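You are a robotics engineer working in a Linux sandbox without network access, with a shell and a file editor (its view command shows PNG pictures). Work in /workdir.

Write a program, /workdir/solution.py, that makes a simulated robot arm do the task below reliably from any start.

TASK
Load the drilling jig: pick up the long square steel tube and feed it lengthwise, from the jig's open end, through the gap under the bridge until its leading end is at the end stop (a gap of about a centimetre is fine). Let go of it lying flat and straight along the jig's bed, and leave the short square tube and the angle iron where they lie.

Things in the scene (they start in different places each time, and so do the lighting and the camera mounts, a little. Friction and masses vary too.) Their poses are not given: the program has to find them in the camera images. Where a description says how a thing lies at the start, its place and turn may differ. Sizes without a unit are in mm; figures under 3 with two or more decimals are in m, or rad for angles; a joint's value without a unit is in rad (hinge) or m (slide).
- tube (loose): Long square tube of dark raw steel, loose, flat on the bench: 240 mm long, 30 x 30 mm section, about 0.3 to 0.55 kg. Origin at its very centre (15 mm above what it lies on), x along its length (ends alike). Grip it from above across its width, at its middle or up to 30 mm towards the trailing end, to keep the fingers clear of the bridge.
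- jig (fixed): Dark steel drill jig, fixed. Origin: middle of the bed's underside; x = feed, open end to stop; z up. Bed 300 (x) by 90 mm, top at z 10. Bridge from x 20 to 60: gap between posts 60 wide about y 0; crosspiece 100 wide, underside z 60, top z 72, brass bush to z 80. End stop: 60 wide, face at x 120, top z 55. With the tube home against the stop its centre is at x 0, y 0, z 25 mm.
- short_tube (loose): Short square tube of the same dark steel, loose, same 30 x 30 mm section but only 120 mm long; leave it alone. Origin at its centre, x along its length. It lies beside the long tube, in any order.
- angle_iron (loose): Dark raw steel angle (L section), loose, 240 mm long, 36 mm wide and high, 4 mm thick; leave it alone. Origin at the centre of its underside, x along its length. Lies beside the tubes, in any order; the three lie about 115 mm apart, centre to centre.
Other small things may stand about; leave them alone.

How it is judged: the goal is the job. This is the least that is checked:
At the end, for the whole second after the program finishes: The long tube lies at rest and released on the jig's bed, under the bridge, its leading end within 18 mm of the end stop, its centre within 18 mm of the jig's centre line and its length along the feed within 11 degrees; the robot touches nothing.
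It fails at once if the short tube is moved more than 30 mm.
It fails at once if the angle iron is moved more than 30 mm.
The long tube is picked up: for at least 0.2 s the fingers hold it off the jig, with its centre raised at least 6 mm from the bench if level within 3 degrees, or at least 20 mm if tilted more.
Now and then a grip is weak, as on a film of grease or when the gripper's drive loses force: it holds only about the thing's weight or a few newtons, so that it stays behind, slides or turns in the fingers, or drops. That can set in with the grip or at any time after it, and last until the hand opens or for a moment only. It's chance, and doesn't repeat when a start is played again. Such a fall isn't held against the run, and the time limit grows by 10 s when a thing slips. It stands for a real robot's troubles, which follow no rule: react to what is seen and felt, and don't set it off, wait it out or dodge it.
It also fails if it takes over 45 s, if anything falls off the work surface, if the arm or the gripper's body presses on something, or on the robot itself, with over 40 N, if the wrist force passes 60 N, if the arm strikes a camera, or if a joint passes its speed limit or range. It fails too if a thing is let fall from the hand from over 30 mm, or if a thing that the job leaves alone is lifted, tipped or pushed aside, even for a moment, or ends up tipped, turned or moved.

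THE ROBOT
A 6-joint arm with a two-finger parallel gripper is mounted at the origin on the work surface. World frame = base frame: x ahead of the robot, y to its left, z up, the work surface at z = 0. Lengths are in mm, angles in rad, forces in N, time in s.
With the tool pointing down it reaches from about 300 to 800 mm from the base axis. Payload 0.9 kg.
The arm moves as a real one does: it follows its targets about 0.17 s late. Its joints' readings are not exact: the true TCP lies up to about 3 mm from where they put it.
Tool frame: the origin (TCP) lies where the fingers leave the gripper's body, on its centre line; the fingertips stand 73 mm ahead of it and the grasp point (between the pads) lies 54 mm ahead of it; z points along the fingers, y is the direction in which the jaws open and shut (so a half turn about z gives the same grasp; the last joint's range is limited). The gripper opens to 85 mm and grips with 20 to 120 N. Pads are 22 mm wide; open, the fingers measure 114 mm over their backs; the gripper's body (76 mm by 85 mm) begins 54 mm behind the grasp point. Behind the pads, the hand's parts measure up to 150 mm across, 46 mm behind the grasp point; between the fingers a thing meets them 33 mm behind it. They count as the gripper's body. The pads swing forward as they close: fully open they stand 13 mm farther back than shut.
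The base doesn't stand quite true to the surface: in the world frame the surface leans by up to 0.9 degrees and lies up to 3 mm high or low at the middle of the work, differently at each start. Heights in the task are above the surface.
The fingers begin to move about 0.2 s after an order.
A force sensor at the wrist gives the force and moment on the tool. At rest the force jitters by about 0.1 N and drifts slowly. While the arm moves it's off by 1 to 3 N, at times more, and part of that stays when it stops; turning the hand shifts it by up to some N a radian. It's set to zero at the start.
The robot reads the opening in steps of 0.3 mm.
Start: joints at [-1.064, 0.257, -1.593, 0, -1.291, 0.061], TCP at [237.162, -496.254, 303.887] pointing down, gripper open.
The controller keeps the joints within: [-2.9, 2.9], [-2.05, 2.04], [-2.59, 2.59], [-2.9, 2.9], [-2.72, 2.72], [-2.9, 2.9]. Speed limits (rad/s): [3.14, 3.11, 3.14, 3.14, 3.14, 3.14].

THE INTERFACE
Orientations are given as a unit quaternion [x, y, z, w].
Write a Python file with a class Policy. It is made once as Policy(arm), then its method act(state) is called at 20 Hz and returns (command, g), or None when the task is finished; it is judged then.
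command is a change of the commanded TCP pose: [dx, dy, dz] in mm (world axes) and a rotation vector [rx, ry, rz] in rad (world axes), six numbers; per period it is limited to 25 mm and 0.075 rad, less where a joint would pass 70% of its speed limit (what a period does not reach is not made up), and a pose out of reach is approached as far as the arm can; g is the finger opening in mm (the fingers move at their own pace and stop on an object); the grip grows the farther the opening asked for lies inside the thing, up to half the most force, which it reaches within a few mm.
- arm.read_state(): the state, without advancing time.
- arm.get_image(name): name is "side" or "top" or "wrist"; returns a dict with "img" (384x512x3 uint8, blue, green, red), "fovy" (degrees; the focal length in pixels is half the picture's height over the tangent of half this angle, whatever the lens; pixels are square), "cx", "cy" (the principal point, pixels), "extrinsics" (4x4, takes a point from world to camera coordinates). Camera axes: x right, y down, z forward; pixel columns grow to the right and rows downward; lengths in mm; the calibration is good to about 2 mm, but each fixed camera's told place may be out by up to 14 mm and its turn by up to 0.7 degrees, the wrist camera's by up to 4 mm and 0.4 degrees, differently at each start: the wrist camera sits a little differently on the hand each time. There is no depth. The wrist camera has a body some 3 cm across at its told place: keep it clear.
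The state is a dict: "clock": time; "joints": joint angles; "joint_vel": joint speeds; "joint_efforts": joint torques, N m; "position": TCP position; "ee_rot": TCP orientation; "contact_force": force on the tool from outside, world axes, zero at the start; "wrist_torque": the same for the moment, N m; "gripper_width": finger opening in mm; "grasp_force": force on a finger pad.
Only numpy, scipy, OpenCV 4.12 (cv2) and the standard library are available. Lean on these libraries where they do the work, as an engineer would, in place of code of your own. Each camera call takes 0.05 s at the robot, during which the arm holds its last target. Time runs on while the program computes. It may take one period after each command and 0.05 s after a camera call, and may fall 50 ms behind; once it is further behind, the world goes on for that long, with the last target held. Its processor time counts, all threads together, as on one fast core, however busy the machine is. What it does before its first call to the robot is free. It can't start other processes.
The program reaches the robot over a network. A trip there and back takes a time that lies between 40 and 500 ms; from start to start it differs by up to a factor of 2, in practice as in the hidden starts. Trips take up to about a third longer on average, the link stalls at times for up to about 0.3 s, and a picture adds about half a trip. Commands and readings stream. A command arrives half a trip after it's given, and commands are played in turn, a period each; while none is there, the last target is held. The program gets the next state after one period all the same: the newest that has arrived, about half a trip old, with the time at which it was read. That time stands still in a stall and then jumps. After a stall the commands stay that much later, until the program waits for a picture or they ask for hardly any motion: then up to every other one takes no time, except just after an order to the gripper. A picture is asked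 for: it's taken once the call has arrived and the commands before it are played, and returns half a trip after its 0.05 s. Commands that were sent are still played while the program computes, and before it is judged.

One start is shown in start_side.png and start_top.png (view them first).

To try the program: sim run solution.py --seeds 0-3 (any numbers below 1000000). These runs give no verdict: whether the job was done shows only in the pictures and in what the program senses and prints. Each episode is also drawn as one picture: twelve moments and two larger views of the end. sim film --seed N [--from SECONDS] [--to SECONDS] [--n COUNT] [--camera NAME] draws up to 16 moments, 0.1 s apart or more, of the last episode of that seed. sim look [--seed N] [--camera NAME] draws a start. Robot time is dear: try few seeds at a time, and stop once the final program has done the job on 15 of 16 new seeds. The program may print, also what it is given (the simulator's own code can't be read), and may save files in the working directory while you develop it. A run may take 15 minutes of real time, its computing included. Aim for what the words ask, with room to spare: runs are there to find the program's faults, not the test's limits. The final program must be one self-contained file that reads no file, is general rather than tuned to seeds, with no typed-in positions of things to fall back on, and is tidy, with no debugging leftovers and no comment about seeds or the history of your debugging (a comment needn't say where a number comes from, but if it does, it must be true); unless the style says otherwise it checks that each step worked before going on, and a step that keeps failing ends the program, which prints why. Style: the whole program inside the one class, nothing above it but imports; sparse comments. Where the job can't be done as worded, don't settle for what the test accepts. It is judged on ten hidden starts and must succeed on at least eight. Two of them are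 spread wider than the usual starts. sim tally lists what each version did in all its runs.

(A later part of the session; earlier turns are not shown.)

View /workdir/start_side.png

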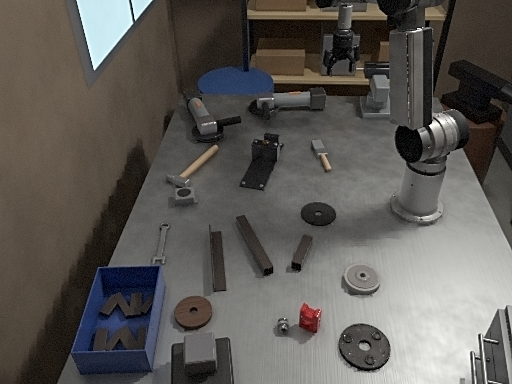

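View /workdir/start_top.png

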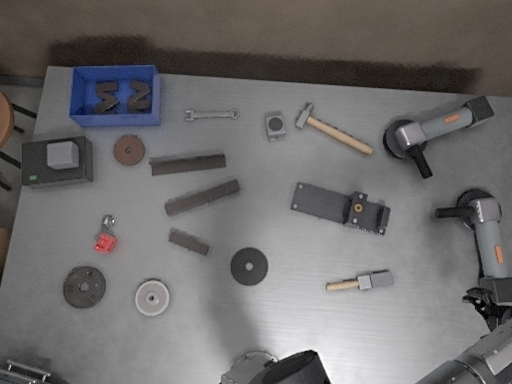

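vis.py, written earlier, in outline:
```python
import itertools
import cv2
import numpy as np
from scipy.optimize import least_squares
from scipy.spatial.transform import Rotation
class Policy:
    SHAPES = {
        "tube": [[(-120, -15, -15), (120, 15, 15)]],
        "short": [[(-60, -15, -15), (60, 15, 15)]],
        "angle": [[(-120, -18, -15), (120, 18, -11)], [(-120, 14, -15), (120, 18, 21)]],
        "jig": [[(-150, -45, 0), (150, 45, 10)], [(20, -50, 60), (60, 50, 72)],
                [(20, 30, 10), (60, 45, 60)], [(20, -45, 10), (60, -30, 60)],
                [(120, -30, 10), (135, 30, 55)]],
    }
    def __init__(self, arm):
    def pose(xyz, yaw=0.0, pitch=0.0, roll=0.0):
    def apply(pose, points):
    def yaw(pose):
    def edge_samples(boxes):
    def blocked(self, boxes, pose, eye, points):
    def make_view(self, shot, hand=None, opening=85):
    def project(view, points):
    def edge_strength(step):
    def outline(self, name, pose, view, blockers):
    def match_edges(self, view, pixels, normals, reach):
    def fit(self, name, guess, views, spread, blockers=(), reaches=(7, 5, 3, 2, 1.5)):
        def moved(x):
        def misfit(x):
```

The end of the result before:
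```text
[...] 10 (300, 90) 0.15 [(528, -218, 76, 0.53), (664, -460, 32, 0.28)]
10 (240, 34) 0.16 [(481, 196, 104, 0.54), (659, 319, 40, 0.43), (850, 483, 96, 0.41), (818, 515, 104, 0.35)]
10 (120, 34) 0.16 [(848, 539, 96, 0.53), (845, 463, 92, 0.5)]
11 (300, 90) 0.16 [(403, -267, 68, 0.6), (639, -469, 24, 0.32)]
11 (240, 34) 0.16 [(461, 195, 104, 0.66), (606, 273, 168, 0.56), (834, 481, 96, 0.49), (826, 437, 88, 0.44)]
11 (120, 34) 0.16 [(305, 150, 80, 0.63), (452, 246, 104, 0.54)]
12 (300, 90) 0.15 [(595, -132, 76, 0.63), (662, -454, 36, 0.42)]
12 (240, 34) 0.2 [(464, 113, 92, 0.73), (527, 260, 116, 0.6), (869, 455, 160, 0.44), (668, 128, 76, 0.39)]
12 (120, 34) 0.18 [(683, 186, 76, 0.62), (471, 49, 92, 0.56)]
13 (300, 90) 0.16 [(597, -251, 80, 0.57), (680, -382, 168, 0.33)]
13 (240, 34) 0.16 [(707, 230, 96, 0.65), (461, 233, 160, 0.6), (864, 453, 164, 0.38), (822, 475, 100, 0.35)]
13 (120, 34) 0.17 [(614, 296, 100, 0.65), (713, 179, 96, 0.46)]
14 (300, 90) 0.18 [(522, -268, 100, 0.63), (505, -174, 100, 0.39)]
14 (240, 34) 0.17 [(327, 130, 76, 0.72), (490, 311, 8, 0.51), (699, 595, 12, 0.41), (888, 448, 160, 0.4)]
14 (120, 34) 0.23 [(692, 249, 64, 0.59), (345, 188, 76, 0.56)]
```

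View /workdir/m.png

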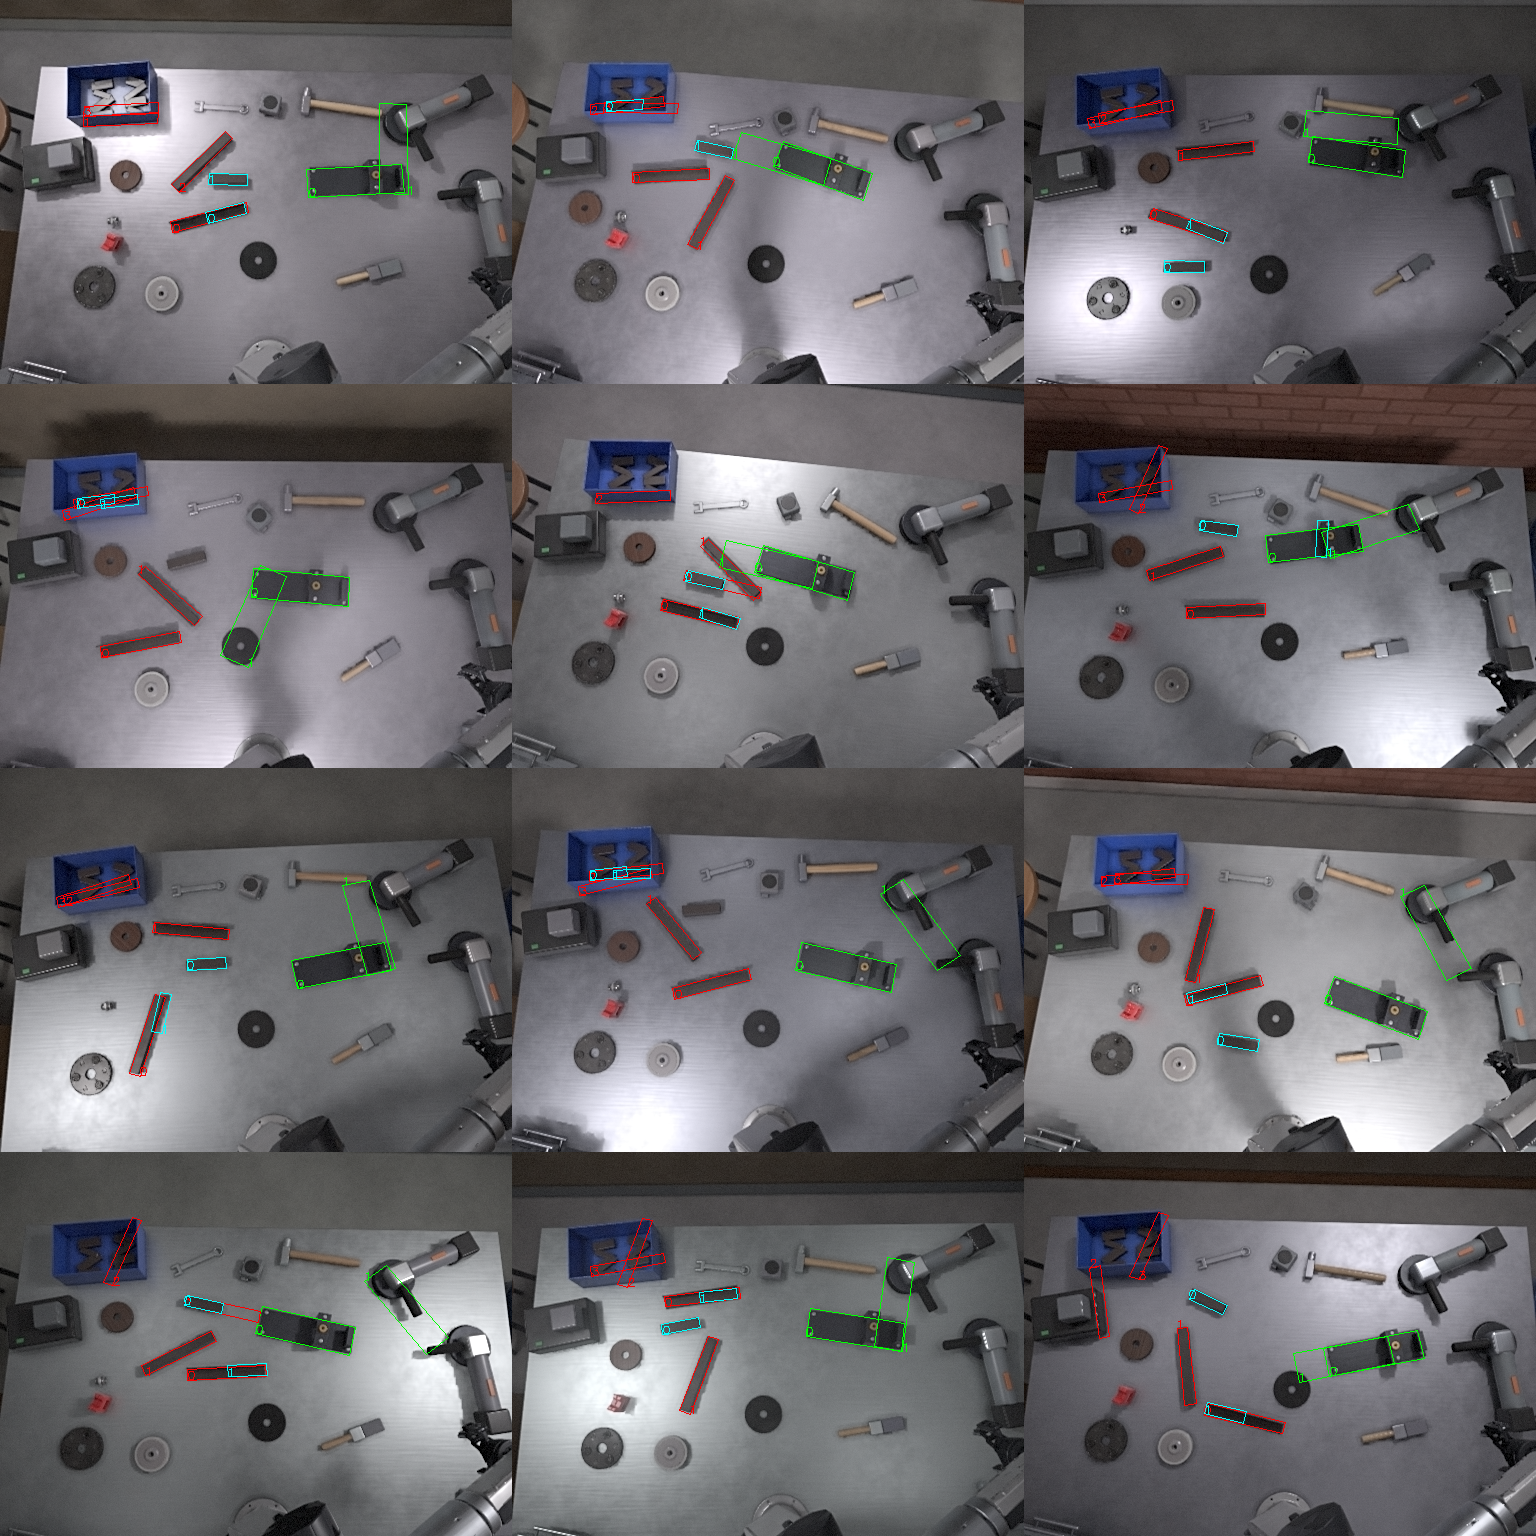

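```bash
cd /workdir; cat > t2.py <<'E'
import cv2,numpy as np,pickle,glob,time
from vis import Policy, Rotation
P=Policy(None)
def mk(s):
    T=np.eye(4);T[:3,:3]=Rotation.from_quat(s['st']['ee_rot']).as_matrix();T[:3,3]=s['st']['position']
    v=P.make_view(s,T if s['name']=='wrist' else None); v['im']=cv2.resize(s['img'],None,fx=2,fy=2,interpolation=cv2.INTER_CUBIC); return v
def draw(n,T,v,col):
    for p in P.outline(n,T,v,[])[1]: cv2.circle(v['im'],tuple((p*2+.5).round().astype(int)),1,col,-1)
def fmt(T): return np.r_[T[:3,3],np.degrees(Rotation.from_matrix(T[:3,:3]).as_euler('ZYX'))].round(1).tolist()
rows=[]
for f in sorted(glob.glob('data/p1_*')):
    S,L=pickle.load(open(f,'rb')); V=[mk(s) for s in S]
    x,y,a,q=P.find_rectangles(V[0],(550,-150),380,10,(300,90),1)[0]
    print('top',x,y,np.degrees(a+np.pi))
    J,q=P.fit('jig',P.pose([x,y,0],a+np.pi),V[:1],[10,10,1,.005,.005,.1],reaches=(3,2,1.5)); print('topfit',fmt(J),q)
    J2,q=P.fit('jig',P.pose([x,y,0],a),V[:1],[10,10,1,.005,.005,.1],reaches=(3,2,1.5)); print('topfit rev',fmt(J2),q)
    for vs in (V[2:3],V[3:4],V[2:4]):
        t=time.process_time();T,q=P.fit('jig',J,vs,[20,20,4,.01,.01,.1],reaches=(14,9,5,3,2,1.5)); print('  jig',fmt(T),round(q,2),round(time.process_time()-t,2))
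    for v in V[2:4]: draw('jig',T,v,(0,255,0))
    print('top',[(int(x),int(y),int(np.degrees(a)),round(float(q),2)) for x,y,a,q in P.find_rectangles(V[0],(500,180),300,20,(240,34),3)])
    for x,y,a,q in P.find_rectangles(V[4],(530,180),300,20,(240,34),3):
        print(' cand',int(x),int(y),int(np.degrees(a)),round(q,2))
        res=[]
        for n,da in (('tube',0),('angle',0),('angle',np.pi)):
          for vs in (V[4:5],V[4:6]):
            T,q=P.fit(n,P.pose([x,y,15],a+da),vs,[15,15,3,.01,.01,.1]); print('    ',n,fmt(T),round(q,2))
          res.append((q,n,T))
        q,n,T=max(res,key=lambda r:r[0])
        if q>.5:
            for v in V[4:6]: draw(n,T,v,(0,0,255) if n=='tube' else (255,255,0))
    rows.append(np.hstack([V[2]['im'],V[4]['im']]))
cv2.imwrite('m.png',np.vstack(rows[:2]));cv2.imwrite('m2.png',np.vstack(rows[2:]))
E
python3 t2.py
```

View /workdir/m.png

View /workdir/m2.png

```text
top 596.322867710936 -253.37403894128897 252.0
topfit [598.7, -251.1, 8.1, -107.3, -0.0, 0.3] 0.8080984168061592
topfit rev [598.6, -251.0, 9.2, 72.6, -0.1, 0.0] 0.643276048224929
  jig [595.8, -251.1, -1.2, -106.8, 1.3, 0.2] 0.64 0.05
  jig [595.5, -250.6, 5.8, -106.7, -0.5, 0.2] 0.8 0.04
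  jig [596.1, -250.6, -1.8, -106.8, 1.5, 0.3] 0.63 0.07
top [(651, 219, 72, 0.59), (514, 278, 32, 0.53), (407, 355, 76, 0.4)]
 cand 504 281 32 0.7
     tube [503.0, 281.0, 17.8, 33.3, -0.7, 3.2] 0.89
     tube [501.6, 281.7, 13.2, 33.0, -0.6, 1.7] 0.73
     angle [500.8, 278.4, 29.8, 33.5, 0.0, -0.0] 0.56
     angle [505.7, 274.5, 39.3, 32.8, -0.4, 6.1] 0.3
     angle [501.3, 283.8, 18.6, -146.6, 0.3, -0.5] 0.67
     angle [499.4, 284.6, 10.5, -147.4, 1.7, -4.9] 0.55
 cand 640 223 72 0.65
     tube [639.9, 225.2, -3.2, 71.2, -0.2, -1.5] 0.81
     tube [638.5, 225.4, 4.0, 70.7, 3.5, -2.1] 0.65
     angle [645.8, 221.9, 9.7, 71.6, -6.0, 25.5] 0.57
     angle [645.6, 223.2, 16.0, 71.0, 0.6, 28.8] 0.66
     angle [641.3, 223.7, 18.7, -108.7, 2.5, 0.1] 0.65
     angle [640.0, 223.4, 25.6, -109.0, 0.0, 1.3] 0.57
 cand 516 259 36 0.59
     tube [516.6, 264.6, 6.2, 37.1, 8.0, 18.4] 0.46
     tube [513.4, 265.9, -3.4, 33.3, -0.2, 14.6] 0.46
     angle [521.5, 256.7, 14.3, 34.0, 0.8, 11.6] 0.4
     angle [514.7, 262.8, 9.2, 31.5, -3.8, 23.2] 0.19
     angle [513.4, 270.6, 11.6, -146.5, -0.0, 14.5] 0.44
     angle [515.0, 269.3, 13.7, -146.8, 0.7, 10.4] 0.4
top 538.3355861336695 -114.11209884717476 256.0
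topfit [537.9, -114.3, 6.8, -103.8, 1.9, 0.5] 0.7327809225955352
topfit rev [538.9, -114.1, 4.9, 76.0, -0.0, 0.1] 0.565303654758198
  jig [527.4, -114.5, -6.3, -104.3, 0.4, 0.4] 0.61 0.06
  jig [526.6, -114.8, -5.6, -104.4, 2.2, 0.1] 0.64 0.04
  jig [527.1, -114.2, -5.2, -104.2, 1.2, 0.4] 0.57 0.06
top [(374, 223, 76, 0.69), (547, 261, 32, 0.59), (367, 166, 80, 0.41)]
 cand 531 260 32 0.64
     tube [532.4, 263.9, 13.6, 33.5, 0.1, 2.4] 0.77
     tube [532.3, 263.9, 9.7, 33.5, 0.1, -0.0] 0.49
     angle [531.3, 261.8, 15.2, 35.0, 4.2, 18.0] 0.58
     angle [520.8, 267.8, -17.9, 34.1, 1.7, 11.2] 0.47
     angle [540.5, 262.0, 44.3, -141.7, -13.1, -1.1] 0.5
     angle [536.7, 262.3, 34.3, -143.2, -8.6, -3.6] 0.35
 cand 374 218 76 0.57
     tube [368.3, 223.2, 14.9, 76.7, -0.1, 0.0] 0.55
     tube [368.3, 223.2, 14.9, 76.7, -0.1, 0.0] 0.55
     angle [365.3, 222.1, 15.6, 76.7, 0.0, 0.0] 0.5
     angle [365.3, 222.1, 15.6, 76.7, 0.0, 0.0] 0.5
     angle [365.1, 223.4, 15.2, -102.8, -0.7, -0.0] 0.67
     angle [365.1, 223.4, 15.2, -102.8, -0.7, -0.0] 0.67
 cand 530 437 156 0.45
     tube [540.7, 477.9, 14.8, 146.6, 0.1, 0.0] 0.8
     tube [540.7, 477.9, 14.8, 146.6, 0.1, 0.0] 0.8
     angle [537.3, 473.0, 16.3, 141.4, 0.1, -0.1] 0.54
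     angle [537.3, 473.0, 16.3, 141.4, 0.1, -0.1] 0.54
     angle [541.6, 479.3, 16.9, -38.7, 5.2, -0.6] 0.64
     angle [541.6, 479.3, 16.9, -38.7, 5.2, -0.6] 0.64
top 574.175756144682 -269.22890930824144 272.0
topfit [574.8, -275.9, 6.7, -86.8, -0.1, 0.2] 0.6782883402052785
topfit rev [575.0, -276.9, 4.9, 93.1, 0.5, -0.2] 0.4901942072770235
  jig [572.8, -274.9, 14.0, -87.0, 0.7, -2.6] 0.53 0.04
  jig [570.7, -267.2, 14.5, -88.3, -0.7, 0.2] 0.74 0.04
  jig [572.1, -267.8, -1.9, -87.1, -0.1, -2.6] 0.5 0.06
top [(443, 186, 108, 0.73), (620, 218, 136, 0.66), (559, 190, 96, 0.46)]
 cand 445 194 108 0.68
     tube [422.4, 191.3, -88.6, 110.8, 0.2, 0.1] 0.32
     tube [450.5, 203.7, 24.1, 106.2, -0.3, 5.0] 0.67
     angle [416.8, 189.4, -106.7, 111.5, 1.3, 0.5] 0.4
     angle [455.1, 204.8, 35.4, 106.1, 0.5, 20.8] 0.53
     angle [435.2, 196.1, 7.2, -69.4, 5.4, 0.3] 0.32
     angle [445.7, 200.9, 22.3, -74.4, 2.4, 5.6] 0.67
 cand 608 209 136 0.57
     tube [614.3, 214.8, -8.5, 136.2, 0.0, -16.5] 0.71
     tube [612.8, 207.4, 3.5, 135.7, 1.3, -4.9] 0.36
     angle [616.7, 219.0, 4.5, 136.1, 0.0, 23.3] 0.52
     angle [619.1, 213.2, 16.6, 136.1, 0.2, 26.3] 0.38
     angle [607.2, 213.2, 5.2, -44.2, -0.7, 19.9] 0.09
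     angle [607.4, 201.4, 23.3, -43.5, 1.1, 11.0] 0.29
 cand 560 199 96 0.45
     tube [564.7, 205.1, 12.4, 93.0, 0.5, 0.1] 0.18
     tube [558.8, 204.1, 11.4, 94.5, 1.8, 0.8] 0.15
     angle [564.2, 204.3, 24.0, 89.8, 0.1, -12.7] 0.28
     angle [564.4, 206.3, 39.4, 91.3, 2.2, 3.7] 0.22
     angle [559.2, 206.7, 35.3, -88.7, -6.9, -8.9] 0.33
     angle [558.4, 206.5, 35.5, -86.3, -5.1, -1.4] 0.15
top 629.5694658423863 -121.9161949594199 284.0
topfit [631.2, -123.5, 0.1, -74.6, -0.4, 0.0] 0.6730290333936847
topfit rev [630.9, -124.1, 0.5, 105.3, 0.1, -0.1] 0.5184075822280755
  jig [642.0, -123.4, 3.0, -73.2, 4.9, 1.7] 0.35 0.05
  jig [648.6, -140.3, -3.0, -74.8, -0.8, 1.2] 0.68 0.04
  jig [649.2, -133.6, -12.6, -76.3, -7.4, 1.2] 0.16 0.06
top [(452, 82, 68, 0.6), (496, 256, 0, 0.53), (476, 68, 68, 0.41)]
 cand 502 248 0 0.61
     tube [503.7, 250.8, 7.4, -0.5, 0.4, 0.2] 0.73
     tube [496.4, 239.7, 40.3, -0.7, -0.3, 9.7] 0.62
     angle [508.6, 257.6, -20.1, -5.7, -12.4, 6.3] 0.47
     angle [498.4, 243.3, 23.9, -5.7, -7.8, 9.2] 0.23
     angle [499.4, 244.4, 41.3, 177.3, 6.4, -0.1] 0.69
     angle [498.1, 246.6, 33.5, 178.0, 4.7, 0.1] 0.52
 cand 472 69 68 0.57
     tube [471.3, 64.5, 15.5, 68.2, -2.5, -13.6] 0.59
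     tube [471.2, 64.3, 16.6, 68.3, -1.7, -11.9] 0.49
     angle [472.7, 63.6, 21.0, 67.8, -4.7, 5.2] 0.63
     angle [472.7, 63.7, 20.9, 67.8, -4.6, 5.6] 0.52
     angle [472.7, 60.4, 50.3, -114.5, 15.6, 0.1] 0.4
     angle [469.6, 64.3, 28.8, -113.0, 7.5, -0.4] 0.34
 cand 392 427 48 0.5
     tube [392.4, 427.7, 15.0, 48.0, 0.0, 0.0] 0.0
     tube [392.4, 427.7, 15.0, 48.0, 0.0, 0.0] 0.0
     angle [392.4, 427.7, 15.0, 48.0, 0.0, 0.0] 0.0
     angle [392.4, 427.7, 15.0, 48.0, 0.0, 0.0] 0.0
     angle [392.4, 427.7, 15.0, -132.0, 0.0, 0.0] 0.0
     angle [392.4, 427.7, 15.0, -132.0, 0.0, 0.0] 0.0
```

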